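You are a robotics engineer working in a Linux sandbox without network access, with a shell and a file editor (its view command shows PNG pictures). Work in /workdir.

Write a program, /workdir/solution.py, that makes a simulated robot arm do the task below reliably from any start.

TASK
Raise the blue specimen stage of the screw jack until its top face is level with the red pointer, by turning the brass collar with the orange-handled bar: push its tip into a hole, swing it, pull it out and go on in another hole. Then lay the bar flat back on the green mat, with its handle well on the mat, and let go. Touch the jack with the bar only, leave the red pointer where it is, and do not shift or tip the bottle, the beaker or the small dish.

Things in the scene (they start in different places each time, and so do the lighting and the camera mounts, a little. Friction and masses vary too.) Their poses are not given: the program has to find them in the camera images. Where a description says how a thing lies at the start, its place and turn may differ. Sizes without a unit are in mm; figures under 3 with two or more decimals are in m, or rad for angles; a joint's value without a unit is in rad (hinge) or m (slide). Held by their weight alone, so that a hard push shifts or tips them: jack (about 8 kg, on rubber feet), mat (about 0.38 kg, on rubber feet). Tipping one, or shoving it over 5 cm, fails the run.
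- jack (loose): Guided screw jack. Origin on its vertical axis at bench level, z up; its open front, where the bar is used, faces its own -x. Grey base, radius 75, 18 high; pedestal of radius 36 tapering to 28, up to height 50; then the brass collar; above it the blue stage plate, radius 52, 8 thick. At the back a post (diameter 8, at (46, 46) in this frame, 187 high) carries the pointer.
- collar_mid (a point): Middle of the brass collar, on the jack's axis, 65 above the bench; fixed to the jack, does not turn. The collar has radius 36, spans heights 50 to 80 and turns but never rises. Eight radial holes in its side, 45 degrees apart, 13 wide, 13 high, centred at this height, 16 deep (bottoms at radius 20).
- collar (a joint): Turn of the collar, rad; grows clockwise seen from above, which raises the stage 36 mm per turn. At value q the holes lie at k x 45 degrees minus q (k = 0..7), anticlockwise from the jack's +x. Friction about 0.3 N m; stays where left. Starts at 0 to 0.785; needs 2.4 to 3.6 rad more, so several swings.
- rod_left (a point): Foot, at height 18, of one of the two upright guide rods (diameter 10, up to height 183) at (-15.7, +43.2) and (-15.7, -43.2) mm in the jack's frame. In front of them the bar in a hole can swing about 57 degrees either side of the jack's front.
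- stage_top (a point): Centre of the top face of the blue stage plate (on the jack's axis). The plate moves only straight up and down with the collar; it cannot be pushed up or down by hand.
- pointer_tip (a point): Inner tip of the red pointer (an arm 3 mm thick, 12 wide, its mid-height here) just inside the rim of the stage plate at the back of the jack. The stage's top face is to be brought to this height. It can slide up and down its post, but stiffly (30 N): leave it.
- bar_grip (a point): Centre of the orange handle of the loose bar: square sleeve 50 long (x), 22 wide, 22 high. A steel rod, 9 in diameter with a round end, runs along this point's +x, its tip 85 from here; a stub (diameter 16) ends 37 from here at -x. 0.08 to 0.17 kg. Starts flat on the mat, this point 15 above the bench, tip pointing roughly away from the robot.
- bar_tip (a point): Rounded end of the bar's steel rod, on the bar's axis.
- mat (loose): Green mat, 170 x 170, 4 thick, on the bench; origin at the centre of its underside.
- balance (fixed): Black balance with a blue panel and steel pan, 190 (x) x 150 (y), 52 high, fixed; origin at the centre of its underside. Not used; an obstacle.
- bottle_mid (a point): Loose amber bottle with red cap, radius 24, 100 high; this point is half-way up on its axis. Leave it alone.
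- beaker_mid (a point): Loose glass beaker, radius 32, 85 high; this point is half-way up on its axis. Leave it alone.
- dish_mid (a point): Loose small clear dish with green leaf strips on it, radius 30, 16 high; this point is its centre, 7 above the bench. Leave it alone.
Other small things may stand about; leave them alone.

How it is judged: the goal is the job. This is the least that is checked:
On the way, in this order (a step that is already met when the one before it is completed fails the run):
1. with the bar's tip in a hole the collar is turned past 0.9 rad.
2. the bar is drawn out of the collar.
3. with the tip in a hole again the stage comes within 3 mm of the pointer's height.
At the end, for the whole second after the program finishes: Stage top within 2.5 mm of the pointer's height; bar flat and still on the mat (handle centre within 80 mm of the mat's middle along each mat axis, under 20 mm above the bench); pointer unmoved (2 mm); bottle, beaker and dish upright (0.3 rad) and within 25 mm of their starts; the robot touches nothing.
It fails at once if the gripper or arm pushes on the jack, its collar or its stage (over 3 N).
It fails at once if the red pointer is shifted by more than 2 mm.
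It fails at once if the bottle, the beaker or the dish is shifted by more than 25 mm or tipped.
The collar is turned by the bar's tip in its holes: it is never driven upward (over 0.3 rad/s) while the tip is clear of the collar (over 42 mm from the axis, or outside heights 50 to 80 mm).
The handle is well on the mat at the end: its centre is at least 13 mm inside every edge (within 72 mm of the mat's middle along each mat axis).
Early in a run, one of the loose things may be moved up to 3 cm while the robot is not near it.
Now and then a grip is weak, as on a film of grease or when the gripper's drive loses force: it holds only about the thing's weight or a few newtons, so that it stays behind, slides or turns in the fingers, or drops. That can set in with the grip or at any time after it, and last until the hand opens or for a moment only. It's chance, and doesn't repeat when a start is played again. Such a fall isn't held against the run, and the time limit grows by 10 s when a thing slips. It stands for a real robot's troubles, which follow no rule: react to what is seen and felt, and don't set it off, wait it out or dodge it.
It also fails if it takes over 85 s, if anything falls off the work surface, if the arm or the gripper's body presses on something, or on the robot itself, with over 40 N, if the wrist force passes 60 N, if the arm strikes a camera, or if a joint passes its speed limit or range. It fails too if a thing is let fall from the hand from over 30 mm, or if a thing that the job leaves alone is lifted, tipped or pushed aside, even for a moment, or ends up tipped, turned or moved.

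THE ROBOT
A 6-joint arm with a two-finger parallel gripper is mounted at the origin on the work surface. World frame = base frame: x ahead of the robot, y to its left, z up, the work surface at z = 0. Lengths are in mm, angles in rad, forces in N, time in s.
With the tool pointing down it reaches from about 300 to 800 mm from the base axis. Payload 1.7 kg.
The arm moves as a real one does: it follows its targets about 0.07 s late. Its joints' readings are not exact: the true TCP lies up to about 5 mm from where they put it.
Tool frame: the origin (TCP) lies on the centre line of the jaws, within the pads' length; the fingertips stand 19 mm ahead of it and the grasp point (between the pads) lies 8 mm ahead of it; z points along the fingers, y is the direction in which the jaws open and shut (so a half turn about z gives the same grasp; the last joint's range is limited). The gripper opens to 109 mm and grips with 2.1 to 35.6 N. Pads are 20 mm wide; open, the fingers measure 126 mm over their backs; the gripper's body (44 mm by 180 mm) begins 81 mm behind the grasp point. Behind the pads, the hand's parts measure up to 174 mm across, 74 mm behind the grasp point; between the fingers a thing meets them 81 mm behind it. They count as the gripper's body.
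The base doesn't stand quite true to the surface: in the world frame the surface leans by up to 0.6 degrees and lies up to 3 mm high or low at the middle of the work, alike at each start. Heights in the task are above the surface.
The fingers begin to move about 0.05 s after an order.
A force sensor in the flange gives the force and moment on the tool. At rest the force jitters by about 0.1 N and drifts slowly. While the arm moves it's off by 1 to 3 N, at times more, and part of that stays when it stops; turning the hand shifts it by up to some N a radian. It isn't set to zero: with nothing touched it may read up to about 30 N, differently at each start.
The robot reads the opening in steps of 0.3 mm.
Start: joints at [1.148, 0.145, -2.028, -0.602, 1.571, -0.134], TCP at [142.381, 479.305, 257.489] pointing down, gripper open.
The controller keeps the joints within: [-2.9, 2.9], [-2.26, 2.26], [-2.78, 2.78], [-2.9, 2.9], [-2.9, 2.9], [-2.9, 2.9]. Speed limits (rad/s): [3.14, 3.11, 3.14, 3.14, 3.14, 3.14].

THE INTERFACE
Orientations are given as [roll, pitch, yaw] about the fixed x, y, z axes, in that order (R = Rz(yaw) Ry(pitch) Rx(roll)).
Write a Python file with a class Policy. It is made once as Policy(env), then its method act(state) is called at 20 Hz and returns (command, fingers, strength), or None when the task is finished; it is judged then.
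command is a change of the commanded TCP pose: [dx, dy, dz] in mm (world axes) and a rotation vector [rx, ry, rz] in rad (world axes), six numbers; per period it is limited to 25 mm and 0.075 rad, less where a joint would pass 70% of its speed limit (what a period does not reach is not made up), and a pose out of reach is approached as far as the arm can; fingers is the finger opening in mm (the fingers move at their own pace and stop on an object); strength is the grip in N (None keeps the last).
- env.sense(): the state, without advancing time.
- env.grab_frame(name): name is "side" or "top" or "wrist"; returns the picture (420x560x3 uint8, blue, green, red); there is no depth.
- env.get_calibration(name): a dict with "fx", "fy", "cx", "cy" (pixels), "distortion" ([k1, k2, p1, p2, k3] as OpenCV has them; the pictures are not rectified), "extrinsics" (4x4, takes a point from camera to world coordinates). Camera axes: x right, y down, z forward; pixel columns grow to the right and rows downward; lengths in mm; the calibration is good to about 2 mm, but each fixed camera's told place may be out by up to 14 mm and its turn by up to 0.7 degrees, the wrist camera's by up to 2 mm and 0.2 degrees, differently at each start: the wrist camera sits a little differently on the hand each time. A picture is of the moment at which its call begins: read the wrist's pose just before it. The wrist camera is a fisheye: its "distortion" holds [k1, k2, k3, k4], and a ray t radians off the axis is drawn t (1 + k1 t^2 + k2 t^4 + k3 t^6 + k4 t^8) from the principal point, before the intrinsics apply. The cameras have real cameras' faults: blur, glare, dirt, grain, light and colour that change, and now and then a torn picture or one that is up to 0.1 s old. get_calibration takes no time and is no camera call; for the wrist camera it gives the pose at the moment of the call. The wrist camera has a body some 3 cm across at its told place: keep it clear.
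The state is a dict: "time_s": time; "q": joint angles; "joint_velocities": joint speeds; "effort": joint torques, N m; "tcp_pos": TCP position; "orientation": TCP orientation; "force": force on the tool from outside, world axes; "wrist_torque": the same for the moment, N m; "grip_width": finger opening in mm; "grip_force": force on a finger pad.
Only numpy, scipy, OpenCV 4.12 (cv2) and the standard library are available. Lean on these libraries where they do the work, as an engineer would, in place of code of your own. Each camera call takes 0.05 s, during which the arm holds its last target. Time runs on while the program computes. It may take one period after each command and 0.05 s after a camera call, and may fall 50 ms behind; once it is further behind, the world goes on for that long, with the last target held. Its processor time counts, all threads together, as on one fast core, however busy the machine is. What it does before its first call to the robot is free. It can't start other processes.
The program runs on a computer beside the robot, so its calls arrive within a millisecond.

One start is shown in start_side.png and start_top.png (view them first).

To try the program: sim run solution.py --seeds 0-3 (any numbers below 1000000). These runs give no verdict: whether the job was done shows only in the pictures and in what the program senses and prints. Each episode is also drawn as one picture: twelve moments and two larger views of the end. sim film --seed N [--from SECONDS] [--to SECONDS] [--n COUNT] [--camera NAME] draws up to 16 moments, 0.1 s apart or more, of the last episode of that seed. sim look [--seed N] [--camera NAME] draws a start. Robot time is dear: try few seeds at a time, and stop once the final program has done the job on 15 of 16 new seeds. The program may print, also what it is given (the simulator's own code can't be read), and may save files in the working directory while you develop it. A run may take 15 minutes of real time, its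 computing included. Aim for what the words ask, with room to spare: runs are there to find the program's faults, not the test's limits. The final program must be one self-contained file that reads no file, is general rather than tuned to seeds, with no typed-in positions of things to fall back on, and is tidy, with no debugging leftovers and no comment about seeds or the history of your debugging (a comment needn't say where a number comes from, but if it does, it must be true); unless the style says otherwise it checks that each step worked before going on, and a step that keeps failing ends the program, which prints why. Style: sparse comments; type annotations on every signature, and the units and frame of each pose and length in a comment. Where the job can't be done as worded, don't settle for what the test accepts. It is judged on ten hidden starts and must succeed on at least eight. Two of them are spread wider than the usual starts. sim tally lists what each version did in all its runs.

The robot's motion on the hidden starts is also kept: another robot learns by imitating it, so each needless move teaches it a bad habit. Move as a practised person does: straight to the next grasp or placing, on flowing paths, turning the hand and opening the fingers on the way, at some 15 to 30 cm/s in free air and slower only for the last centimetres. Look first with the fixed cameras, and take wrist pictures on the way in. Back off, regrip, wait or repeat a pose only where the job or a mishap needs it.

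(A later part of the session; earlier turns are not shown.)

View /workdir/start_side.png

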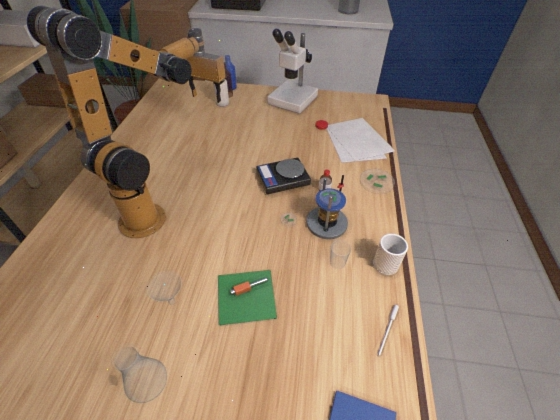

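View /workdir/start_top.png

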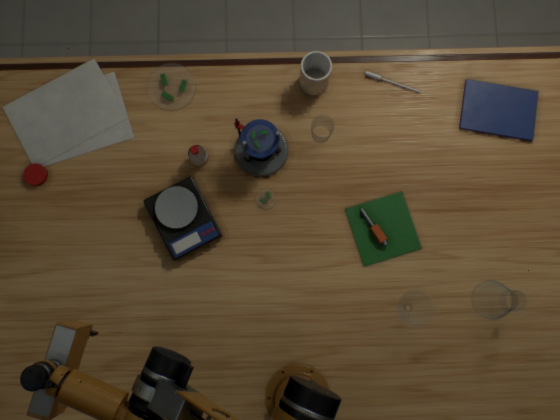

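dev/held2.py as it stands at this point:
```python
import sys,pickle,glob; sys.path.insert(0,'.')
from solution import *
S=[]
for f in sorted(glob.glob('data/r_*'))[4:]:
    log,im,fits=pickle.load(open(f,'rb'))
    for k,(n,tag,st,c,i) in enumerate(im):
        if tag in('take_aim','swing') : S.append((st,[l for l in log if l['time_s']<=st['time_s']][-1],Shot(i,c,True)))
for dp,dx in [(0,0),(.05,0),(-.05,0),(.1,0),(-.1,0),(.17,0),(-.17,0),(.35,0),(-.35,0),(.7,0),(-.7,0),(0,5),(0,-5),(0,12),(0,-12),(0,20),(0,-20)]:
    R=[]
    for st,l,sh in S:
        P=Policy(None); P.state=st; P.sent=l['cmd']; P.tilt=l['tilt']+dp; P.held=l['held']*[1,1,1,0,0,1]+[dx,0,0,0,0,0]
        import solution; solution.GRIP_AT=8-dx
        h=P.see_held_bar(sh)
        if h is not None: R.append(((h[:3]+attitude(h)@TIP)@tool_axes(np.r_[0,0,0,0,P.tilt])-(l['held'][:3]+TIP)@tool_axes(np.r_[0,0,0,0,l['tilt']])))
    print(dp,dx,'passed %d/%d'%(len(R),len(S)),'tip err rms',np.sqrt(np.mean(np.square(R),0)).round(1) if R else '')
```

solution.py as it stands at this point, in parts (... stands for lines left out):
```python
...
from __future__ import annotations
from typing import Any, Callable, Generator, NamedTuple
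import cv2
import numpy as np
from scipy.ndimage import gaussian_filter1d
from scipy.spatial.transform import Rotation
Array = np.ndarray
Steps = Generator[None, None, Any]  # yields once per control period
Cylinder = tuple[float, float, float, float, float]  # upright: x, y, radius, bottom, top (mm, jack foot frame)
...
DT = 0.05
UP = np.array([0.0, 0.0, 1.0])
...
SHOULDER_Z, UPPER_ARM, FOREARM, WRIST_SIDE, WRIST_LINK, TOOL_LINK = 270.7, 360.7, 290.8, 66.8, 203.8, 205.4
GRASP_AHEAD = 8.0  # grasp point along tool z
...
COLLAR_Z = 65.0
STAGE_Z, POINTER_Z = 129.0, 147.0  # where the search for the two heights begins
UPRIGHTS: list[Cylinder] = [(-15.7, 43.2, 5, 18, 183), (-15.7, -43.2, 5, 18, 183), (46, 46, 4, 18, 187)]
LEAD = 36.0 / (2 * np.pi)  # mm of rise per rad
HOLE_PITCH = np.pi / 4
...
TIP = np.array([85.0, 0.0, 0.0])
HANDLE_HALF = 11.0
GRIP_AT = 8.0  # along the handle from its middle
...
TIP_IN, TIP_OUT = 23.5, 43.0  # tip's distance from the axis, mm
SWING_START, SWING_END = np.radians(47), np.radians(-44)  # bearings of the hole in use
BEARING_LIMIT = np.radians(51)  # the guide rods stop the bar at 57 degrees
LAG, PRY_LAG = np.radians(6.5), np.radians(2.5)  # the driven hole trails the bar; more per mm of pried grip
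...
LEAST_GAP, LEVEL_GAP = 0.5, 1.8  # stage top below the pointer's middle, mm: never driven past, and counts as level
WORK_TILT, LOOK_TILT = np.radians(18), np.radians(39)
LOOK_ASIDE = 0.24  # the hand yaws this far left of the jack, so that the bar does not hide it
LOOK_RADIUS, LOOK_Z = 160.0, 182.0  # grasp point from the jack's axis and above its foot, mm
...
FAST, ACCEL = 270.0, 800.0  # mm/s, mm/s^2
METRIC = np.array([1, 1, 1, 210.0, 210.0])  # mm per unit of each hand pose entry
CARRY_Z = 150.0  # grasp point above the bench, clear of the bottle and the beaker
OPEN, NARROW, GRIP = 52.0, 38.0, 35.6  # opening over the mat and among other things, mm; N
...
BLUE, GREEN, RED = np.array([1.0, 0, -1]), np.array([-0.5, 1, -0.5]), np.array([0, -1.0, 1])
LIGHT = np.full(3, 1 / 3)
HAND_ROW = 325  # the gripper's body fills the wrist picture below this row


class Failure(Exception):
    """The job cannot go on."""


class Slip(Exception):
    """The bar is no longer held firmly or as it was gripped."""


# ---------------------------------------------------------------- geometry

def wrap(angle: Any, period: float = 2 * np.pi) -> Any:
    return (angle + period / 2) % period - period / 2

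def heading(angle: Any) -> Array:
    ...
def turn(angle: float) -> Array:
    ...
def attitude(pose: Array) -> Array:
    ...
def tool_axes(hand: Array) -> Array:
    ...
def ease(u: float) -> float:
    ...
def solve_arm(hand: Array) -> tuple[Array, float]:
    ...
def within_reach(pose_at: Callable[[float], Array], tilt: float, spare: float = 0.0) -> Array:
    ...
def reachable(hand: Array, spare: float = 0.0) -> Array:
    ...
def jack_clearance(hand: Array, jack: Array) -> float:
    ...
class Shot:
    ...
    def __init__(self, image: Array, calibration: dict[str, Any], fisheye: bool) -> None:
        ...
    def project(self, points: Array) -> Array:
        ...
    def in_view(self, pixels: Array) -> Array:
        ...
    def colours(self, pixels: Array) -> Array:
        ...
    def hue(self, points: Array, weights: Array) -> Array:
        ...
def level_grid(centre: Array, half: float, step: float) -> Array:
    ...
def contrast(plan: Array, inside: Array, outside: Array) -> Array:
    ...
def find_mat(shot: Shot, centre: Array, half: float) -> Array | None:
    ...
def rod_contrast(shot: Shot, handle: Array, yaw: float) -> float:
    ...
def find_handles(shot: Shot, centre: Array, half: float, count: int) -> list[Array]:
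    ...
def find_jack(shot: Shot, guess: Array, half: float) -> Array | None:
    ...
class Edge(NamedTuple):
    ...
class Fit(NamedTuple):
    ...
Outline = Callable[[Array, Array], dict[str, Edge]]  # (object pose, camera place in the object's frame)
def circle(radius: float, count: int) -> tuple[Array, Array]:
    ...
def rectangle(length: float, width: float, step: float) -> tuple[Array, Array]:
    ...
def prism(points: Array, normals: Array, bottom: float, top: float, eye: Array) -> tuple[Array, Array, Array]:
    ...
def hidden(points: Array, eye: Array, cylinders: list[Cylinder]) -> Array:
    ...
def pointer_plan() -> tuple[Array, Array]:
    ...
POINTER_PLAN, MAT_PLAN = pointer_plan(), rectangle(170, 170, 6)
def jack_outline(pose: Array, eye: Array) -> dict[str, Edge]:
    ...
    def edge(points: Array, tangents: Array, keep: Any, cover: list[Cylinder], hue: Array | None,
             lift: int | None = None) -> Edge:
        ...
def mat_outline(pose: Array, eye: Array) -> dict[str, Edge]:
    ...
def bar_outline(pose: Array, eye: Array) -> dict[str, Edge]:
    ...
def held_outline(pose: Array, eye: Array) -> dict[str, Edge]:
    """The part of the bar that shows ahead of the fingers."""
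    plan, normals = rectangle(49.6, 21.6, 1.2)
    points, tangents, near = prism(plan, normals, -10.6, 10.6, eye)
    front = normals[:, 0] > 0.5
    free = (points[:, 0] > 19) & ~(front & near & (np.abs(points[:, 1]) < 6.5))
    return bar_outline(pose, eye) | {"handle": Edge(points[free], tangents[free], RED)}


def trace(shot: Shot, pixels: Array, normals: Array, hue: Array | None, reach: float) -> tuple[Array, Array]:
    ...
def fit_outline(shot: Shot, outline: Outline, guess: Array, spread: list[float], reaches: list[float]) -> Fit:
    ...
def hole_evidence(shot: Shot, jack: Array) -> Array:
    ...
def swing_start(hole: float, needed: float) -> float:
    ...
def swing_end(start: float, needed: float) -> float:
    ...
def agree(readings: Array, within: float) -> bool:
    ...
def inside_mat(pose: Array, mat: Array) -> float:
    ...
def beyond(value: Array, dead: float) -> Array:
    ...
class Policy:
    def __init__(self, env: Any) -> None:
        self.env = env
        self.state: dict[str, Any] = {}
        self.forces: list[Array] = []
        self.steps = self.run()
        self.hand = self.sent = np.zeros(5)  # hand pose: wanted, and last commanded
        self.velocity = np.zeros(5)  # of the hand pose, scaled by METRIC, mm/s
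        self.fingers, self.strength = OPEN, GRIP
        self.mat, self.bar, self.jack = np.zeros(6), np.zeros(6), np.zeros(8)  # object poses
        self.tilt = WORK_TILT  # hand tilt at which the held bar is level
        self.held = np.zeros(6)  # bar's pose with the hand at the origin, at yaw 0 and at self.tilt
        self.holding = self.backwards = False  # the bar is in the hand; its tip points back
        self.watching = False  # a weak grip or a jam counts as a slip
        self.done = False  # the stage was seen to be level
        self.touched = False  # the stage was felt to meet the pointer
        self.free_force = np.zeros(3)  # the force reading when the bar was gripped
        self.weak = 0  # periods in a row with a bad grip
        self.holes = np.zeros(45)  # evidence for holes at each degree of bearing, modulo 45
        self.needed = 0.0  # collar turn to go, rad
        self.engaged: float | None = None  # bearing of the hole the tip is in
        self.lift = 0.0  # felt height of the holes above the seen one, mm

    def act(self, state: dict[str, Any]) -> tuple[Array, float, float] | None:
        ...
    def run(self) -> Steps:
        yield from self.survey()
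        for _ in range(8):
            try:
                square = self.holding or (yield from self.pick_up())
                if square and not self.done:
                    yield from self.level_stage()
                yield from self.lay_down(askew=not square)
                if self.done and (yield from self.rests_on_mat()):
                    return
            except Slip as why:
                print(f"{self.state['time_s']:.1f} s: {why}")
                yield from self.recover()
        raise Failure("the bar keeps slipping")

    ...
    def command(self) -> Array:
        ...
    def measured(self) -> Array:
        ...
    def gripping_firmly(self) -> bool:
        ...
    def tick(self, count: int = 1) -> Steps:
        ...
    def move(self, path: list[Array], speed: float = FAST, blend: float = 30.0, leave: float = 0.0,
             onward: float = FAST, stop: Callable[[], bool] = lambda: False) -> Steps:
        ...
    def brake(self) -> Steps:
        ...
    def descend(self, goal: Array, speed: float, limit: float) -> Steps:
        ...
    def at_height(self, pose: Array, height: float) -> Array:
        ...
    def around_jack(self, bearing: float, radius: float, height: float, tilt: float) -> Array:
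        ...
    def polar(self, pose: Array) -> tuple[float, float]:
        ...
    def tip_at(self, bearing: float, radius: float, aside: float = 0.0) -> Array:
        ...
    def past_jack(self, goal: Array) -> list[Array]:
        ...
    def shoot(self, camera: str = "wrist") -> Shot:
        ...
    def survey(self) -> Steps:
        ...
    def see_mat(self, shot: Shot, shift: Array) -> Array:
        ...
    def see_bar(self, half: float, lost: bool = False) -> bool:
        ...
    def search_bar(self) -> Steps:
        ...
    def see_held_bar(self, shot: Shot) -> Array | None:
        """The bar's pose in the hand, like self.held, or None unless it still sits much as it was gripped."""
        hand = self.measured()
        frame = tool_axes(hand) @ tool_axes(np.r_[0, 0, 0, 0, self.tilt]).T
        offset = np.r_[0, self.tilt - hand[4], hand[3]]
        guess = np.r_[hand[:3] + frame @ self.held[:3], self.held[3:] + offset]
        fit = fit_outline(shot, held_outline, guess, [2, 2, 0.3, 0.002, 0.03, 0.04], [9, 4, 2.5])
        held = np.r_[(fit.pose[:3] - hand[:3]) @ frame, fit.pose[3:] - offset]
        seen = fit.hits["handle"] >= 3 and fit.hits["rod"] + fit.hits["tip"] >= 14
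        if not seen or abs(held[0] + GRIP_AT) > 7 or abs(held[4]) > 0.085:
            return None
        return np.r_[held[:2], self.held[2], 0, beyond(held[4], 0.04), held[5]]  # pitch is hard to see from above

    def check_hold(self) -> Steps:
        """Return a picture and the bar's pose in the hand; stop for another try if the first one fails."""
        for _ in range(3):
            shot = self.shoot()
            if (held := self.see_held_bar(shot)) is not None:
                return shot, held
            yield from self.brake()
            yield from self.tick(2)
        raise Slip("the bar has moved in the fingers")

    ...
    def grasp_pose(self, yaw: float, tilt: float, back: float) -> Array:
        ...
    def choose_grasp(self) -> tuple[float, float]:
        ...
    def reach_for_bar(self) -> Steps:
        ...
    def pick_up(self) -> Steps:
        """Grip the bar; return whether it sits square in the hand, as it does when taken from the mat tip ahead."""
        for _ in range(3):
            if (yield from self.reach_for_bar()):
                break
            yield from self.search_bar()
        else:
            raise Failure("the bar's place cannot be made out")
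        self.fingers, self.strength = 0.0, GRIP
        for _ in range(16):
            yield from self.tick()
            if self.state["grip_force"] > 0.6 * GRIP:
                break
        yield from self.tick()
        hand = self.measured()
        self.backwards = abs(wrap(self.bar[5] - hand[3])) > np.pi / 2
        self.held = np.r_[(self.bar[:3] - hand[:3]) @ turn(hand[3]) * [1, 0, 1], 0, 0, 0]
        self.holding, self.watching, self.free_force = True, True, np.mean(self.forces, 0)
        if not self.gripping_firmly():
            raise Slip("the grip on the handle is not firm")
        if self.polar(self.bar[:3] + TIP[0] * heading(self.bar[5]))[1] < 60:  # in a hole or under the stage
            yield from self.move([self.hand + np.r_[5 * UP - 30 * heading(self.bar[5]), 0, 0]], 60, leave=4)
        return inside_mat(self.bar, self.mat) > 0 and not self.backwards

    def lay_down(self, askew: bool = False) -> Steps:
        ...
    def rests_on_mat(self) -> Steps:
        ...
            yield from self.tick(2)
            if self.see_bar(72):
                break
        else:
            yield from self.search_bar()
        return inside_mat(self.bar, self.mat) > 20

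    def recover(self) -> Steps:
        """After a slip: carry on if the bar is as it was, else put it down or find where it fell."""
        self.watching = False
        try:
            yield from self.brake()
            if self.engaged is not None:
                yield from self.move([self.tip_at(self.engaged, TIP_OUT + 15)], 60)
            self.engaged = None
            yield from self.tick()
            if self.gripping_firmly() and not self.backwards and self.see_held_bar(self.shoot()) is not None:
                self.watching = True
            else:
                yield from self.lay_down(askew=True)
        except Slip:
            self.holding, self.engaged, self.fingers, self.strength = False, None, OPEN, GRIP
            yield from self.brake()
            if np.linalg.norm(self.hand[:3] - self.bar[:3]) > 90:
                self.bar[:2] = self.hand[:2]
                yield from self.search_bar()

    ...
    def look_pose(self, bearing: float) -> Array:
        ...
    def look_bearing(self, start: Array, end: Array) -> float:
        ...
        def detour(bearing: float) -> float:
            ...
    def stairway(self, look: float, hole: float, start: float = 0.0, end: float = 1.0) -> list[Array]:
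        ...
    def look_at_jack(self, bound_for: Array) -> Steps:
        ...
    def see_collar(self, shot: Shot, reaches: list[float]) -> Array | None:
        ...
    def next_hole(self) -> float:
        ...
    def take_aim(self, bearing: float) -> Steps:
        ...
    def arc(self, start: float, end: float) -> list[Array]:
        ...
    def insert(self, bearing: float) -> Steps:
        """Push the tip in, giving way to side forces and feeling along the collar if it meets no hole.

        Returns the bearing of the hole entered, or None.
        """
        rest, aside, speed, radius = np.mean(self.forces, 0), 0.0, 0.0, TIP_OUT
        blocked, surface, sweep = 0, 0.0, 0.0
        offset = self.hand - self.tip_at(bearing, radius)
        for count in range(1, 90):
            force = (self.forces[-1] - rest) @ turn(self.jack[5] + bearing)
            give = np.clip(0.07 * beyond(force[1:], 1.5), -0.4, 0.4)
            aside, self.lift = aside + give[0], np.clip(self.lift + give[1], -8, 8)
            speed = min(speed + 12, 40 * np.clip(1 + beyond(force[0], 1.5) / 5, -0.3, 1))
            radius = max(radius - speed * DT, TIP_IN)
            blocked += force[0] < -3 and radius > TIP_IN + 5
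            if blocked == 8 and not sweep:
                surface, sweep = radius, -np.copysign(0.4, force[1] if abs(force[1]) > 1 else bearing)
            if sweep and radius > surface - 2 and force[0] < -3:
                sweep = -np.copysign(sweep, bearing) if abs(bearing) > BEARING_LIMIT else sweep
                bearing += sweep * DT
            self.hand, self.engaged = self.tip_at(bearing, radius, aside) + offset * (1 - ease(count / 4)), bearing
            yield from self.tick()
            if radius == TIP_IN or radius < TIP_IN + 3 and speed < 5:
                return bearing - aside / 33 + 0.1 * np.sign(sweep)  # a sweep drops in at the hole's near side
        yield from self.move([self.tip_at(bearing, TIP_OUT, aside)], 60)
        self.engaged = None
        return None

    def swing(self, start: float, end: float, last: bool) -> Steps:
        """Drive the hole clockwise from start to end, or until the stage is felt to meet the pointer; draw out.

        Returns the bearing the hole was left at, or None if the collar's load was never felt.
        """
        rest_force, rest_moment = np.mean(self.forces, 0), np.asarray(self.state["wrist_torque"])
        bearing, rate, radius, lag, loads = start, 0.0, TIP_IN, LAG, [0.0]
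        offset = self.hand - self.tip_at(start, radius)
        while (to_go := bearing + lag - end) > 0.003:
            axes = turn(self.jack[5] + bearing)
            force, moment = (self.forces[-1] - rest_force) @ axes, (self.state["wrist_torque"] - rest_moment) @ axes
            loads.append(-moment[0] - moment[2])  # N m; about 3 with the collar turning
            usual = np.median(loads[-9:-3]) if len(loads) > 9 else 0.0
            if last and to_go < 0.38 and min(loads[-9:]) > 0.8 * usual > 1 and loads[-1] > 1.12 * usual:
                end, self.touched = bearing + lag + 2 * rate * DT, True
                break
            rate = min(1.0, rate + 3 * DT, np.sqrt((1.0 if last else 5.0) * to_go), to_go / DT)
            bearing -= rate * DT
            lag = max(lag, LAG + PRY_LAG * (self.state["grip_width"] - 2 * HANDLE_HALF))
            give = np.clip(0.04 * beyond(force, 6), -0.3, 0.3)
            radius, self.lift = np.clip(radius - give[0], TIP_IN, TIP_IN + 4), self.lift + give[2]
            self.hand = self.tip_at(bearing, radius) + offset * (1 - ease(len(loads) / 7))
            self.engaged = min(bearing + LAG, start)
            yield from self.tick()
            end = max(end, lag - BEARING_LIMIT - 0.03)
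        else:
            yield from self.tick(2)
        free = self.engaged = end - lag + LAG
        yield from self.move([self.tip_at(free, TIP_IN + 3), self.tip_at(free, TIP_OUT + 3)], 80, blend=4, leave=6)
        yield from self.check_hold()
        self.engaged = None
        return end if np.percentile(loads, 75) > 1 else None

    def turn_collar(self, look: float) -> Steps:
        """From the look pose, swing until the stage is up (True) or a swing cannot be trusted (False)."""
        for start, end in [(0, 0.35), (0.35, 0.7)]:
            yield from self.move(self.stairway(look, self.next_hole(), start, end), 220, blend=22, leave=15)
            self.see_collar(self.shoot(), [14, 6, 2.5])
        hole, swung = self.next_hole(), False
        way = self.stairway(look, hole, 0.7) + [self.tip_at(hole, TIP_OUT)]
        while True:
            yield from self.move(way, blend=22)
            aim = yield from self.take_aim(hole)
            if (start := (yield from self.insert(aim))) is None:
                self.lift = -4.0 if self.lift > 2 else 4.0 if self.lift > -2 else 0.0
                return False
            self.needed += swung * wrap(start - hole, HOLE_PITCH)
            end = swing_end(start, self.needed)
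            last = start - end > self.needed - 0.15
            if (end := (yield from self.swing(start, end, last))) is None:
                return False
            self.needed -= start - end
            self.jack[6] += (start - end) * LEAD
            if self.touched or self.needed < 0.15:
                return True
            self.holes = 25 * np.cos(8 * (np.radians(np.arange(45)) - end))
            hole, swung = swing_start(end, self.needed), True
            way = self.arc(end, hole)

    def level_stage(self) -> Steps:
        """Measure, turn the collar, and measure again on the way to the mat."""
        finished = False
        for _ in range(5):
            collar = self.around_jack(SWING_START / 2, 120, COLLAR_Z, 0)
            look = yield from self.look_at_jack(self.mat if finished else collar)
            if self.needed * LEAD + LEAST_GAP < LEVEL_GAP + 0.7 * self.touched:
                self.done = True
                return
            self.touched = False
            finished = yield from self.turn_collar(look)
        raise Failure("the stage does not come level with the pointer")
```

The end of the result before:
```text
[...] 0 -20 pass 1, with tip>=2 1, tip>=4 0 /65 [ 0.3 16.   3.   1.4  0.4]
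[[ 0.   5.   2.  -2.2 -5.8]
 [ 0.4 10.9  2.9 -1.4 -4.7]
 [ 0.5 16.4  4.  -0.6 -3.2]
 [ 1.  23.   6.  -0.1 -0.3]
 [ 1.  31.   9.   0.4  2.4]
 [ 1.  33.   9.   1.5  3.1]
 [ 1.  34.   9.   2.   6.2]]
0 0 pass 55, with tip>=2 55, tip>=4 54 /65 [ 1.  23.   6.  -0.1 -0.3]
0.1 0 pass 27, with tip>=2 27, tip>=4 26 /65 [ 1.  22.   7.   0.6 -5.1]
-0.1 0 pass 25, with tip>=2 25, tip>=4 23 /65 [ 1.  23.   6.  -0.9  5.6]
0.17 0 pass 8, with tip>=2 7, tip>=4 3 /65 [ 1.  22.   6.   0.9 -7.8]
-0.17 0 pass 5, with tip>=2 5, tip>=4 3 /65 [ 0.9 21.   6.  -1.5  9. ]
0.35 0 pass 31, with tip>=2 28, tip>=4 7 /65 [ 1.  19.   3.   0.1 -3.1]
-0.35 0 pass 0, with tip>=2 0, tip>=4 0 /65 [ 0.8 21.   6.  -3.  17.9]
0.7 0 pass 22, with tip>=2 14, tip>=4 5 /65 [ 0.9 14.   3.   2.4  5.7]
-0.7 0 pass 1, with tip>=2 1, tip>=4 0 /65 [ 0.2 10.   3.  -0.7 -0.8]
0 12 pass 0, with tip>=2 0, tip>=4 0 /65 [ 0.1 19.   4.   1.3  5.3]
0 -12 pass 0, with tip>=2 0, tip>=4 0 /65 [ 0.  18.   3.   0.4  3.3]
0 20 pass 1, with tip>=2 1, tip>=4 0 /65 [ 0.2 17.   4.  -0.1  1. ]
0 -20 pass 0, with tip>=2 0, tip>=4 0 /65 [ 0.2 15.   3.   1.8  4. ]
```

```bash
cd /workdir; python3 - <<'E'
s=open('solution.py').read()
def rep(a,b,n=1):
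    global s
    assert s.count(a)==1,(s.count(a),a)
    s=s.replace(a,b)
def between(a,b,new):
    global s
    i=s.index(a); j=s.index(b,i) if b else len(s); s=s[:i]+new+s[j:]
rep('''    front = normals[:, 0] > 0.5
    free = (points[:, 0] > 19) & ~(front & near & (np.abs(points[:, 1]) < 6.5))
''','''    free = (normals[:, 0] > 0.5) & ~(near & (np.abs(points[:, 1]) < 6.5))
''')
between("        fit = fit_outline(shot, held_outline","    def check_hold",'''        play = 0.004 + 0.05 * max(self.state["grip_width"] - 2 * HANDLE_HALF, 0)  # yaw between the pads
        fit = fit_outline(shot, held_outline, guess, [2, 2, 0.3, 0.002, 0.04, play], [11, 5, 2.5])
        held = np.r_[(fit.pose[:3] - hand[:3]) @ frame, fit.pose[3:] - offset]
        seen = fit.share["handle"] > 0.35 and fit.hits["rod"] + fit.hits["tip"] >= 11
        if not seen or abs(held[0] + GRIP_AT) > 7 or abs(held[4]) > 0.095:
            return None
        return np.r_[held[:2], self.held[2], 0, 0, held[5]]  # small changes of pitch do not show from above

''')
rep("guess = np.r_[hand[:3] + frame @ self.held[:3], self.held[3:] + offset]","guess = np.r_[hand[:3] + frame @ self.held[:3], offset]")
rep('''    """The bar is no longer held firmly or as it was gripped."""
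''','''    """The bar may no longer be held firmly or as it was gripped."""


class Miss(Slip):
    """The bar does not act on the collar as it should, however it looks."""
''')
rep("yield from self.recover()","yield from self.recover(regrip=isinstance(why, Miss))")
rep("def recover(self) -> Steps:","def recover(self, regrip: bool) -> Steps:")
rep("if self.gripping_firmly() and not self.backwards and self.see_held_bar(self.shoot()) is not None:\n","if not regrip and self.square and self.gripping_firmly() and self.see_held_bar(self.shoot()) is not None:\n")
rep('''                square = self.holding or (yield from self.pick_up())
                if square and not self.done:
''','''                if not self.holding:
                    yield from self.pick_up()
                if self.square and not self.done:
''')
rep("askew=not square","askew=not self.square")
rep("""        return inside_mat(self.bar, self.mat) > 0 and not self.backwards
""","")
rep('''        self.held = np.r_[(self.bar[:3] - hand''','''        self.square, self.lift = inside_mat(self.bar, self.mat) > 0 and not self.backwards, 0.0
        self.held = np.r_[(self.bar[:3] - hand''')
rep('''        """Grip the bar; return whether it sits square in the hand, as it does when taken from the mat tip ahead."""
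''','')
rep("        self.watching = False  # a weak","        self.square = False  # it was taken flat off the mat, tip ahead\n        self.watching = False  # a weak")
rep('''        """Push the tip in, giving way to side forces and feeling along the collar if it meets no hole.

        Returns the bearing of the hole entered, or None.
        """''','''        """Push the tip in, giving way to side forces and feeling along the collar if need be; return its bearing."""''')
rep('''        yield from self.move([self.tip_at(bearing, TIP_OUT, aside)], 60)
        self.engaged = None
        return None
''','''        raise Miss("the tip finds no hole")
''')
rep("Returns the bearing the hole was left at, or None if the collar's load was never felt.","Returns the bearing the hole was left at.")
rep('''        return end if np.percentile(loads, 75) > 1 else None
''','''        if max(loads) < 1:
            raise Miss("the swing met no load")
        return end
''')
rep('''            if (start := (yield from self.insert(aim))) is None:
                self.lift = -4.0 if self.lift > 2 else 4.0 if self.lift > -2 else 0.0
                return False
''','''            start = yield from self.insert(aim)
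''')
rep('''            last = start - end > self.needed - 0.15
            if (end := (yield from self.swing(start, end, last))) is None:
                return False
''','''            end = yield from self.swing(start, end, last=start - end > self.needed - 0.15)
''')
rep("self.needed < 0.15:\n                return True","self.needed < 0.15:\n                return")
rep("swing until the stage is up (True) or a swing cannot be trusted (False).","swing until the stage meets the pointer or the turn to go is used up.")
between("        finished = False\n",None,'''        bound_for = self.around_jack(SWING_START / 2, 120, COLLAR_Z, 0)
        for _ in range(5):
            look = yield from self.look_at_jack(bound_for)
            if self.needed * LEAD + LEAST_GAP < LEVEL_GAP + 0.7 * self.touched:
                self.done = True
                return
            self.touched, bound_for = False, self.mat
            yield from self.turn_collar(look)
        raise Failure("the stage does not come level with the pointer")
''')
open('solution.py','w').write(s)
E
python3 dev/held2.py; sed -n '/^# -* behaviour/,$p' solution.py
```

```text
0 0 passed 40/42 tip err rms [0.6 1.4 0.2]
0.05 0 passed 40/42 tip err rms [1.2 1.6 3.7]
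-0.05 0 passed 37/42 tip err rms [1.3 1.2 3.7]
0.1 0 passed 32/42 tip err rms [2.6 1.4 7.3]
-0.1 0 passed 39/42 tip err rms [1.8 1.3 7.4]
0.17 0 passed 10/42 tip err rms [ 5.3  3.4 11.9]
-0.17 0 passed 29/42 tip err rms [ 2.   1.5 12.7]
0.35 0 passed 40/42 tip err rms [14.6  2.6 22.5]
-0.35 0 passed 32/42 tip err rms [ 1.9  2.3 26. ]
0.7 0 passed 34/42 tip err rms [35.   3.4 39.9]
-0.7 0 passed 3/42 tip err rms [ 7.6  2.1 50.1]
0 5 passed 33/42 tip err rms [1.  1.4 0.3]
0 -5 passed 41/42 tip err rms [0.8 1.2 0.2]
0 12 passed 0/42 tip err rms 
0 -12 passed 3/42 tip err rms [13.4  1.3  3.8]
0 20 passed 14/42 tip err rms [18.8  2.2  6.1]
0 -20 passed 8/42 tip err rms [18.1  0.8  5.6]
# ---------------------------------------------------------------- behaviour

class Policy:
    def __init__(self, env: Any) -> None:
        self.env = env
        self.state: dict[str, Any] = {}
        self.forces: list[Array] = []
        self.steps = self.run()
        self.hand = self.sent = np.zeros(5)  # hand pose: wanted, and last commanded
        self.velocity = np.zeros(5)  # of the hand pose, scaled by METRIC, mm/s
        self.fingers, self.strength = OPEN, GRIP
        self.mat, self.bar, self.jack = np.zeros(6), np.zeros(6), np.zeros(8)  # object poses
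        self.tilt = WORK_TILT  # hand tilt at which the held bar is level
        self.held = np.zeros(6)  # bar's pose with the hand at the origin, at yaw 0 and at self.tilt
        self.holding = self.backwards = False  # the bar is in the hand; its tip points back
        self.square = False  # it was taken flat off the mat, tip ahead
        self.watching = False  # a weak grip or a jam counts as a slip
        self.done = False  # the stage was seen to be level
        self.touched = False  # the stage was felt to meet the pointer
        self.free_force = np.zeros(3)  # the force reading when the bar was gripped
        self.weak = 0  # periods in a row with a bad grip
        self.holes = np.zeros(45)  # evidence for holes at each degree of bearing, modulo 45
        self.needed = 0.0  # collar turn to go, rad
        self.engaged: float | None = None  # bearing of the hole the tip is in
        self.lift = 0.0  # felt height of the holes above the seen one, mm

    def act(self, state: dict[str, Any]) -> tuple[Array, float, float] | None:
        self.state = state
        self.forces = self.forces[-3:] + [np.asarray(state["force"])]
        try:
            next(self.steps)
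        except StopIteration:
            return None
        except Failure as why:
            print(f"Stopped: {why}")
            return None
        return self.command(), self.fingers, self.strength

    def run(self) -> Steps:
        yield from self.survey()
        for _ in range(8):
            try:
                if not self.holding:
                    yield from self.pick_up()
                if self.square and not self.done:
                    yield from self.level_stage()
                yield from self.lay_down(askew=not self.square)
                if self.done and (yield from self.rests_on_mat()):
                    return
            except Slip as why:
                print(f"{self.state['time_s']:.1f} s: {why}")
                yield from self.recover(regrip=isinstance(why, Miss))
        raise Failure("the bar keeps slipping")

    # ---- motion

    def command(self) -> Array:
        """The step towards the wanted hand pose, kept within what the controller takes in one period."""
        step = reachable(self.hand) - self.sent
        joints = solve_arm(self.sent + step)[0] - solve_arm(self.sent)[0]
        goal = self.sent + step / max(1, np.abs(joints).max() / 0.095, np.linalg.norm(step[:3]) / 22,
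                                      np.linalg.norm(step[3:]) / 0.072)
        old, new = tool_axes(self.sent), tool_axes(goal)
        shift = goal[:3] - self.sent[:3] - GRASP_AHEAD * (new - old)[:, 2]
        self.sent = goal
        return np.r_[shift, Rotation.from_matrix(new @ old.T).as_rotvec()]

    def measured(self) -> Array:
        """Hand pose by the joint readings."""
        _, pitch, yaw = self.state["orientation"]
        pose = np.r_[self.state["tcp_pos"], self.sent[3] + wrap(yaw - self.sent[3]), -pitch]
        pose[:3] += GRASP_AHEAD * tool_axes(pose)[:, 2]
        return pose

    def gripping_firmly(self) -> bool:
        return self.state["grip_force"] > 0.6 * GRIP and -3 < self.state["grip_width"] - 2 * HANDLE_HALF < 7

    def tick(self, count: int = 1) -> Steps:
        for _ in range(count):
            yield
            self.weak = 0 if self.gripping_firmly() else self.weak + 1
            if self.holding and (self.state["grip_width"] < 4 or self.watching and self.weak >= 2):
                raise Slip(f"the grip is {self.state['grip_force']:.0f} N at {self.state['grip_width']:.0f} mm")
            if self.watching and np.linalg.norm(self.forces[-1] - self.free_force) > 35:
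                raise Slip("the bar has jammed")

    def move(self, path: list[Array], speed: float = FAST, blend: float = 30.0, leave: float = 0.0,
             onward: float = FAST, stop: Callable[[], bool] = lambda: False) -> Steps:
        """Steer through hand poses, rounding corners by blend (mm); return False if stop cut that short.

        Comes to rest at the last pose, or hands over leave (mm) before it, at no more than onward (mm/s).
        """
        path = list(path)
        while not stop():
            offset = (path[0] - self.hand) * METRIC
            distance = np.linalg.norm(offset)
            if len(path) > 1 and distance < blend:
                path.pop(0)
                continue
            if len(path) == 1 and distance <= max(leave, 0.05):
                self.velocity *= leave > 0
                return True
            legs = np.diff(path, axis=0) * METRIC
            to_go = distance + np.linalg.norm(legs, axis=1).sum()
            limit = min(speed, np.sqrt((leave > 0) * onward**2 + ACCEL * max(to_go - leave, 0)), to_go / DT)
            if len(legs):
                bend = np.linalg.norm(legs[0] / (np.linalg.norm(legs[0]) + 1e-9) - offset / distance)
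                limit = min(limit, np.sqrt(ACCEL * (blend / (bend + 1e-3) + distance - blend)))
            change = offset / distance * limit - self.velocity
            self.velocity += change / max(1, np.linalg.norm(change) / (ACCEL * DT))
            self.hand = self.hand + self.velocity * DT / METRIC
            yield from self.tick()
        self.velocity *= 0
        return False

    def brake(self) -> Steps:
        while (speed := np.linalg.norm(self.velocity)) > 1:
            self.velocity *= max(0, 1 - 2 * ACCEL * DT / speed)
            self.hand = self.hand + self.velocity * DT / METRIC
            yield

    def descend(self, goal: Array, speed: float, limit: float) -> Steps:
        """Move to goal unless the upward force grows by limit (N), then ease off; return the height left (mm)."""
        rest = np.mean(self.forces, 0)[2]
        if (yield from self.move([goal], speed, stop=lambda: self.forces[-1][2] - rest > limit)):
            yield from self.tick(2)
        else:
            self.hand = self.hand + np.r_[speed * 2 * DT * UP, 0, 0]
        for _ in range(8):
            if self.forces[-1][2] - rest < limit:
                break
            self.hand = self.hand + np.r_[0.6 * UP, 0, 0]
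            yield from self.tick()
        return self.hand[2] - goal[2]

    def at_height(self, pose: Array, height: float) -> Array:
        """The hand pose with its grasp point height (mm) above the bench."""
        return np.r_[pose[:2], self.mat[2] - 4 + height, pose[3:]]

    def around_jack(self, bearing: float, radius: float, height: float, tilt: float) -> Array:
        """Hand pose facing the jack, its grasp point radius (mm) from the axis and height (mm) above the foot."""
        yaw = self.jack[5] + bearing
        return np.r_[self.jack[:3] - radius * heading(yaw) + (height - COLLAR_Z) * UP, yaw, tilt]

    def polar(self, pose: Array) -> tuple[float, float]:
        """Bearing and distance (mm) of a pose from the jack's axis."""
        dx, dy = self.jack[:2] - pose[:2]
        return wrap(np.arctan2(dy, dx) - self.jack[5]), np.hypot(dx, dy)

    def tip_at(self, bearing: float, radius: float, aside: float = 0.0) -> Array:
        """Hand pose that has the bar point at the axis, its tip radius (mm) from it and aside (mm) to the left."""
        yaw = self.jack[5] + bearing
        tip = self.jack[:3] + turn(yaw) @ [-radius, aside, self.lift]
        in_tool = (self.held[:3] + attitude(self.held) @ TIP) @ tool_axes(np.r_[0, 0, 0, 0, self.tilt])
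        return within_reach(lambda tilt: np.r_[tip - tool_axes(np.r_[tip, yaw, tilt]) @ in_tool, yaw, tilt], self.tilt)

    def past_jack(self, goal: Array) -> list[Array]:
        """Waypoints for the empty hand to goal, above the jack if the way leads past it."""
        here, there, jack = (np.arctan2(p[1], p[0]) for p in (self.hand, goal, self.jack))
        if (here - jack) * (there - jack) > 0 or np.linalg.norm((goal - self.hand)[:2]) < 250:
            return [goal]
        middle = self.hand + (goal - self.hand) * (jack - here) / (there - here)
        middle[:3] = max(np.hypot(*middle[:2]), 410) * heading(jack)
        return [self.at_height(middle, 255), goal]

    # ---- seeing

    def shoot(self, camera: str = "wrist") -> Shot:
        self.state = self.env.sense()
        calibration = self.env.get_calibration(camera)
        return Shot(self.env.grab_frame(camera), calibration, camera == "wrist")

    def survey(self) -> Steps:
        """Find the mat, the bar and the jack from above, anywhere in the arm's reach."""
        self.hand = self.sent = self.measured()
        for _ in range(5):
            shot = self.shoot("top")
            mat = find_mat(shot, np.array([400.0, 0, 4]), 650)
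            bars = [] if mat is None else find_handles(shot, mat[:3] + HANDLE_HALF * UP, 120, 1)
            jack = find_jack(shot, np.array([550, 0, COLLAR_Z, 0, 0, 0, STAGE_Z, POINTER_Z]), 380)
            if bars and jack is not None:
                self.mat, self.bar, self.jack = mat, bars[0], jack
                self.bar[5] = max(self.bar[5], wrap(self.bar[5] + np.pi),  # the tip starts roughly away from the robot
                                  key=lambda yaw: rod_contrast(shot, self.bar[:3], yaw) + 0.1 * np.cos(yaw))
                return
            yield from self.tick(3)
        raise Failure("the top camera does not show the mat, the bar and the jack")

    def see_mat(self, shot: Shot, shift: Array) -> Array:
        """The mat's pose by this picture, expected shift (mm) from where it was; the old pose if it is not seen."""
        guess = self.mat + np.r_[shift[:2], 0, 0, 0, 0]
        fit = fit_outline(shot, mat_outline, guess, [20, 20, 8, 0.006, 0.006, 0.1], [40, 16, 6, 2.5])
        return fit.pose * [1, 1, 1, 0, 0, 1] if fit.hits["mat"] >= 35 and fit.share["mat"] > 0.5 else self.mat

    def see_bar(self, half: float, lost: bool = False) -> bool:
        """Update the loose bar's pose, and the mat's if it lies there, looking within half (mm) of the last one."""
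        shot, found = self.shoot(), []
        for guess in find_handles(shot, self.bar[:3], half, 4 if lost else 1):
            mat, spread = self.mat, [6, 6, 8, 0.01, 0.03, 0.2]
            if inside_mat(guess, mat) > -45:
                mat = self.see_mat(shot, (guess - self.bar) * (not lost))
            if inside_mat(guess, mat) > 0:
                guess[2], spread = mat[2] + HANDLE_HALF, [6, 6, 0.05, 0.005, 0.002, 0.2]
            for flip in (0, np.pi) if lost else (0,):
                guess[5] = self.bar[5] + wrap(guess[5] - self.bar[5], np.pi) + flip
                fit = fit_outline(shot, bar_outline, guess, spread, [9, 4, 2.5])
                if fit.hits["handle"] >= (27 if fit.hits["rod"] + fit.hits["tip"] >= 8 else 40):
                    score = sum(fit.hits.values()) + (60 * rod_contrast(shot, fit.pose[:3], fit.pose[5]) if lost else 0)
                    found.append((score, fit.pose, mat))
        if found:
            _, self.bar, self.mat = max(found, key=lambda entry: entry[0])
            self.bar[2] = max(self.bar[2], self.mat[2] + HANDLE_HALF - 4)
        return bool(found)

    def search_bar(self) -> Steps:
        """Look for the bar from higher up, around where it was last known."""
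        spot = self.bar.copy()
        yield from self.move([self.at_height(self.hand, 230)], leave=40)
        for ahead, aside in [(0, 0), (-110, 0), (0, 150), (0, -150), (110, 0)]:
            yaw = np.clip(self.hand[3], -1.0, 1.0)
            self.bar = np.r_[spot[:2] + (turn(yaw) @ [ahead, aside, 0])[:2], self.mat[2] + HANDLE_HALF, 0, 0, yaw]
            view = self.bar[:3] - 60 * heading(yaw)
            view[:2] *= max(1, 370 / np.hypot(*view[:2]))
            yield from self.move([self.at_height(np.r_[view, yaw, 0.15], 230)])
            yield from self.tick(2)
            if self.see_bar(180, lost=True):
                return
        raise Failure("the bar is nowhere in sight")

    def see_held_bar(self, shot: Shot) -> Array | None:
        """The bar's pose in the hand, like self.held, or None unless it still sits much as it was gripped."""
        hand = self.measured()
        frame = tool_axes(hand) @ tool_axes(np.r_[0, 0, 0, 0, self.tilt]).T
        offset = np.r_[0, self.tilt - hand[4], hand[3]]
        guess = np.r_[hand[:3] + frame @ self.held[:3], offset]
        play = 0.004 + 0.05 * max(self.state["grip_width"] - 2 * HANDLE_HALF, 0)  # yaw between the pads
        fit = fit_outline(shot, held_outline, guess, [2, 2, 0.3, 0.002, 0.04, play], [11, 5, 2.5])
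        held = np.r_[(fit.pose[:3] - hand[:3]) @ frame, fit.pose[3:] - offset]
        seen = fit.share["handle"] > 0.35 and fit.hits["rod"] + fit.hits["tip"] >= 11
        if not seen or abs(held[0] + GRIP_AT) > 7 or abs(held[4]) > 0.095:
            return None
        return np.r_[held[:2], self.held[2], 0, 0, held[5]]  # small changes of pitch do not show from above

    def check_hold(self) -> Steps:
        """Return a picture and the bar's pose in the hand; stop for another try if the first one fails."""
        for _ in range(3):
            shot = self.shoot()
            if (held := self.see_held_bar(shot)) is not None:
                return shot, held
            yield from self.brake()
            yield from self.tick(2)
        raise Slip("the bar has moved in the fingers")

    # ---- taking and laying the bar

    def grasp_pose(self, yaw: float, tilt: float, back: float) -> Array:
        """Hand pose on the loose bar's handle, fingertips just off the ground, or back (mm) up the tool axis."""
        height = 4.5 + 11 * np.cos(tilt) + 10 * abs(np.sin(tilt)) - HANDLE_HALF
        pose = np.r_[self.bar[:3] + GRIP_AT * heading(yaw) + height * UP, yaw, tilt]
        pose[:3] -= back * tool_axes(pose)[:, 2]
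< truncated lines 278-312 >
...] + flip, self.tilt, 0)
                yield from self.move([goal], 100, leave=12, onward=40)
                yield from self.descend(goal, 40, 3.5)
                return True
        return False

    def pick_up(self) -> Steps:
        for _ in range(3):
            if (yield from self.reach_for_bar()):
                break
            yield from self.search_bar()
        else:
            raise Failure("the bar's place cannot be made out")
        self.fingers, self.strength = 0.0, GRIP
        for _ in range(16):
            yield from self.tick()
            if self.state["grip_force"] > 0.6 * GRIP:
                break
        yield from self.tick()
        hand = self.measured()
        self.backwards = abs(wrap(self.bar[5] - hand[3])) > np.pi / 2
        self.square, self.lift = inside_mat(self.bar, self.mat) > 0 and not self.backwards, 0.0
        self.held = np.r_[(self.bar[:3] - hand[:3]) @ turn(hand[3]) * [1, 0, 1], 0, 0, 0]
        self.holding, self.watching, self.free_force = True, True, np.mean(self.forces, 0)
        if not self.gripping_firmly():
            raise Slip("the grip on the handle is not firm")
        if self.polar(self.bar[:3] + TIP[0] * heading(self.bar[5]))[1] < 60:  # in a hole or under the stage
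            yield from self.move([self.hand + np.r_[5 * UP - 30 * heading(self.bar[5]), 0, 0]], 60, leave=4)

    def lay_down(self, askew: bool = False) -> Steps:
        """Put the bar on the mat, let go and rise a little; an askew bar is let turn flat in the fingers."""
        way = []
        if inside_mat(self.hand, self.mat) > 25 and self.hand[2] < self.mat[2] + 110 and not self.backwards:
            yaw = self.hand[3]
            spot = self.hand[:3] - GRIP_AT * heading(yaw)
        else:
            if self.backwards:  # crosswise, so that it can be taken the right way round
                azimuth = np.arctan2(self.mat[1], self.mat[0])
                yaw = azimuth + np.copysign(np.pi / 2, self.hand[3] - azimuth)
            else:
                to_jack = np.arctan2(*(self.jack[:2] - self.mat[:2])[::-1])
                yaw = np.clip(np.clip(self.hand[3], to_jack - 0.7, to_jack + 0.7), -1.0, 1.0)
            spot, height = self.mat[:3] - 15 * heading(yaw), CARRY_Z + 55 * askew
            if self.hand[2] < self.mat[2] + height - 45:
                way = [self.at_height(self.hand, height)]
            way += self.past_jack(self.at_height(np.r_[spot + GRIP_AT * heading(yaw), yaw, self.tilt], height))
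        self.bar = np.r_[spot[:2], self.mat[2] + HANDLE_HALF, 0, 0, yaw]
        goal = self.grasp_pose(yaw, self.tilt, 0)
        if not askew:
            goal[2] = self.bar[2] - self.held[2]
        speed = 55 if askew else 30
        yield from self.move(way + [goal], blend=45, leave=70 if askew else 14, onward=speed)
        self.watching = False
        if (height := (yield from self.descend(goal, speed, 3.5))) > 10:
            self.strength = 5.0
            yield from self.descend(goal - np.r_[0.5 * height * heading(yaw), 0, 0], 40, 10)
        self.bar[5] += np.pi * self.backwards
        self.holding, self.fingers, self.strength = False, OPEN, GRIP
        for _ in range(12):
            yield from self.tick()
            if self.state["grip_width"] > 36:
                break
        yield from self.move([self.hand - np.r_[60 * tool_axes(self.hand)[:, 2], 0, 0]], 200)

    def rests_on_mat(self) -> Steps:
        for _ in range(3):
            yield from self.tick(2)
            if self.see_bar(72):
                break
        else:
            yield from self.search_bar()
        return inside_mat(self.bar, self.mat) > 20

    def recover(self, regrip: bool) -> Steps:
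        """After a slip: carry on if the bar is as it was, else put it down or find where it fell."""
        self.watching = False
        try:
            yield from self.brake()
            if self.engaged is not None:
                yield from self.move([self.tip_at(self.engaged, TIP_OUT + 15)], 60)
            self.engaged = None
            yield from self.tick()
            if not regrip and self.square and self.gripping_firmly() and self.see_held_bar(self.shoot()) is not None:
                self.watching = True
            else:
                yield from self.lay_down(askew=True)
        except Slip:
            self.holding, self.engaged, self.fingers, self.strength = False, None, OPEN, GRIP
            yield from self.brake()
            if np.linalg.norm(self.hand[:3] - self.bar[:3]) > 90:
                self.bar[:2] = self.hand[:2]
                yield from self.search_bar()

    # ---- turning the collar

    def look_pose(self, bearing: float) -> Array:
        return self.around_jack(bearing, LOOK_RADIUS, LOOK_Z, LOOK_TILT) + [0, 0, 0, LOOK_ASIDE, 0]

    def look_bearing(self, start: Array, end: Array) -> float:
        """Where, on the way from start to end, the hand can tilt enough to see the pointer."""
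        def detour(bearing: float) -> float:
            pose = self.look_pose(bearing)
            way = np.linalg.norm(pose[:2] - start[:2]) + np.linalg.norm(pose[:2] - end[:2])
            return way + 10 * max(0, 12 - solve_arm(pose)[1])
        return min(np.radians(np.arange(-100, 101, 5)), key=detour)

    def stairway(self, look: float, hole: float, start: float = 0.0, end: float = 1.0) -> list[Array]:
        """Waypoints from the look pose at one bearing (0) down to just before the hole at another (1)."""
        way = []
        for u in np.linspace(start, end, int((abs(hole - look) / 0.25 + 2) * (end - start)) + 2)[1:]:
            bearing = look + np.sin(u * np.pi / 2) * (hole - look)
            height = max(LOOK_Z + u * (95 - LOOK_Z), np.interp(abs(bearing), [0.85, 1.0], [0, CARRY_Z]))
            pose = self.around_jack(bearing, LOOK_RADIUS - 18 * u, height, LOOK_TILT + u * (self.tilt - LOOK_TILT))
            way.append(reachable(pose + [0, 0, 0, LOOK_ASIDE * (1 - u), 0]))
        return way

    def look_at_jack(self, bound_for: Array) -> Steps:
        """Measure the jack, its holes and the turn to go from a viewpoint on the way; return its bearing."""
        bearing = self.look_bearing(self.hand, bound_for)
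        here, distance = self.polar(self.hand)
        if distance < 150 and self.hand[2] < self.jack[2] + 40:
            way = self.stairway(bearing, here)[::-1]
        else:
            way = [self.at_height(self.hand, CARRY_Z)] * int(self.hand[2] < self.mat[2] + CARRY_Z - 45)
        poses, unseen, self.holes = [], 0, np.zeros(45)
        for attempt, (speed, leave) in enumerate([(FAST, 38), (150, 20), (110, 7)] + [(110, 0)] * 6):
            yield from self.move(way + [self.look_pose(bearing)], speed, blend=45, leave=leave, onward=170)
            yield from self.tick(0 if leave else 2)
            way, shot = [], self.shoot()
            if unseen == attempt and self.see_held_bar(shot) is None:
                unseen += 1
                if unseen == 3:
                    raise Slip("the bar has moved in the fingers")
            guess = find_jack(shot, self.jack, 120)
            if guess is None:
                continue
            fit = fit_outline(shot, jack_outline, guess, [15, 15, 10, 0.012, 0.012, 0.15, 4, 4], [9, 5, 2.5])
            if fit.hits.get("stage", 0) < 25 or fit.hits["collar"] + fit.hits["pedestal"] < 12:
                continue
            self.jack[:3] = fit.pose[:3]
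            if fit.hits["pointer"] >= 12 and fit.share["pointer"] > 0.55:
                self.jack[5:] = fit.pose[5:]
                poses.append(fit.pose)
                self.holes += hole_evidence(shot, fit.pose)
            gaps = np.array([pose[7] - pose[6] for pose in poses])
            if attempt >= 2 and len(poses) >= 2 and agree(gaps[:, None], 0.5):
                self.jack[5:] = np.median(poses, 0)[5:]
                self.needed = (np.median(gaps) - LEAST_GAP) / LEAD
                return bearing
        raise Failure("the stage and the pointer cannot be made out")

    def see_collar(self, shot: Shot, reaches: list[float]) -> Array | None:
        """Add to what is known of the holes; return the collar's middle as this picture has it."""
        fit = fit_outline(shot, jack_outline, self.jack, [8, 8, 4, 0.008, 0.008, 0.02, 0.3, 0.3], reaches)
        if fit.hits["collar"] + fit.hits["pedestal"] < 12 or sum(fit.hits.values()) < 40:
            return None
        self.holes += hole_evidence(shot, fit.pose)
        return fit.pose[:3]

    def next_hole(self) -> float:
        return swing_start(np.radians(self.holes.argmax()), self.needed)

    def take_aim(self, bearing: float) -> Steps:
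        """At rest before a hole: check the bar, refine the jack's place and return the hole's bearing."""
        yield from self.tick(2)
        shot, self.held = yield from self.check_hold()
        if (middle := self.see_collar(shot, [10, 5, 2.5])) is not None:
            self.jack[:3] = middle
        hole = bearing + wrap(np.radians(self.holes.argmax()) - bearing, HOLE_PITCH)
        if abs(hole) > BEARING_LIMIT:
            hole -= np.copysign(HOLE_PITCH, hole)
        if abs(hole - bearing) > 0.06:
            yield from self.move(self.arc(bearing, hole))
            yield from self.tick(2)
        return hole

    def arc(self, start: float, end: float) -> list[Array]:
        """Waypoints that take the tip round the collar, to just before the hole at bearing end."""
        between = np.linspace(start, end, int(abs(end - start) / 0.25) + 2)[1:-1]
        return [self.tip_at(bearing, TIP_OUT + 3) for bearing in between] + [self.tip_at(end, TIP_OUT)]

    def insert(self, bearing: float) -> Steps:
        """Push the tip in, giving way to side forces and feeling along the collar if need be; return its bearing."""
        rest, aside, speed, radius = np.mean(self.forces, 0), 0.0, 0.0, TIP_OUT
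        blocked, surface, sweep = 0, 0.0, 0.0
        offset = self.hand - self.tip_at(bearing, radius)
        for count in range(1, 90):
            force = (self.forces[-1] - rest) @ turn(self.jack[5] + bearing)
            give = np.clip(0.07 * beyond(force[1:], 1.5), -0.4, 0.4)
            aside, self.lift = aside + give[0], np.clip(self.lift + give[1], -8, 8)
            speed = min(speed + 12, 40 * np.clip(1 + beyond(force[0], 1.5) / 5, -0.3, 1))
            radius = max(radius - speed * DT, TIP_IN)
            blocked += force[0] < -3 and radius > TIP_IN + 5
            if blocked == 8 and not sweep:
                surface, sweep = radius, -np.copysign(0.4, force[1] if abs(force[1]) > 1 else bearing)
            if sweep and radius > surface - 2 and force[0] < -3:
                sweep = -np.copysign(sweep, bearing) if abs(bearing) > BEARING_LIMIT else sweep
                bearing += sweep * DT
            self.hand, self.engaged = self.tip_at(bearing, radius, aside) + offset * (1 - ease(count / 4)), bearing
            yield from self.tick()
            if radius == TIP_IN or radius < TIP_IN + 3 and speed < 5:
                return bearing - aside / 33 + 0.1 * np.sign(sweep)  # a sweep drops in at the hole's near side
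        raise Miss("the tip finds no hole")

    def swing(self, start: float, end: float, last: bool) -> Steps:
        """Drive the hole clockwise from start to end, or until the stage is felt to meet the pointer; draw out.

        Returns the bearing the hole was left at.
        """
        rest_force, rest_moment = np.mean(self.forces, 0), np.asarray(self.state["wrist_torque"])
        bearing, rate, radius, lag, loads = start, 0.0, TIP_IN, LAG, [0.0]
        offset = self.hand - self.tip_at(start, radius)
        while (to_go := bearing + lag - end) > 0.003:
            axes = turn(self.jack[5] + bearing)
            force, moment = (self.forces[-1] - rest_force) @ axes, (self.state["wrist_torque"] - rest_moment) @ axes
            loads.append(-moment[0] - moment[2])  # N m; about 3 with the collar turning
            usual = np.median(loads[-9:-3]) if len(loads) > 9 else 0.0
            if last and to_go < 0.38 and min(loads[-9:]) > 0.8 * usual > 1 and loads[-1] > 1.12 * usual:
                end, self.touched = bearing + lag + 2 * rate * DT, True
                break
            rate = min(1.0, rate + 3 * DT, np.sqrt((1.0 if last else 5.0) * to_go), to_go / DT)
            bearing -= rate * DT
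            lag = max(lag, LAG + PRY_LAG * (self.state["grip_width"] - 2 * HANDLE_HALF))
            give = np.clip(0.04 * beyond(force, 6), -0.3, 0.3)
            radius, self.lift = np.clip(radius - give[0], TIP_IN, TIP_IN + 4), self.lift + give[2]
            self.hand = self.tip_at(bearing, radius) + offset * (1 - ease(len(loads) / 7))
            self.engaged = min(bearing + LAG, start)
            yield from self.tick()
            end = max(end, lag - BEARING_LIMIT - 0.03)
        else:
            yield from self.tick(2)
        free = self.engaged = end - lag + LAG
        yield from self.move([self.tip_at(free, TIP_IN + 3), self.tip_at(free, TIP_OUT + 3)], 80, blend=4, leave=6)
        yield from self.check_hold()
        self.engaged = None
        if max(loads) < 1:
            raise Miss("the swing met no load")
        return end

    def turn_collar(self, look: float) -> Steps:
        """From the look pose, swing until the stage meets the pointer or the turn to go is used up."""
        for start, end in [(0, 0.35), (0.35, 0.7)]:
            yield from self.move(self.stairway(look, self.next_hole(), start, end), 220, blend=22, leave=15)
            self.see_collar(self.shoot(), [14, 6, 2.5])
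        hole, swung = self.next_hole(), False
        way = self.stairway(look, hole, 0.7) + [self.tip_at(hole, TIP_OUT)]
        while True:
            yield from self.move(way, blend=22)
            aim = yield from self.take_aim(hole)
            start = yield from self.insert(aim)
            self.needed += swung * wrap(start - hole, HOLE_PITCH)
            end = swing_end(start, self.needed)
            end = yield from self.swing(start, end, last=start - end > self.needed - 0.15)
            self.needed -= start - end
            self.jack[6] += (start - end) * LEAD
            if self.touched or self.needed < 0.15:
                return
            self.holes = 25 * np.cos(8 * (np.radians(np.arange(45)) - end))
            hole, swung = swing_start(end, self.needed), True
            way = self.arc(end, hole)

    def level_stage(self) -> Steps:
        """Measure, turn the collar, and measure again on the way to the mat."""
        bound_for = self.around_jack(SWING_START / 2, 120, COLLAR_Z, 0)
        for _ in range(5):
            look = yield from self.look_at_jack(bound_for)
            if self.needed * LEAD + LEAST_GAP < LEVEL_GAP + 0.7 * self.touched:
                self.done = True
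                return
            self.touched, bound_for = False, self.mat
            yield from self.turn_collar(look)
        raise Failure("the stage does not come level with the pointer")
```

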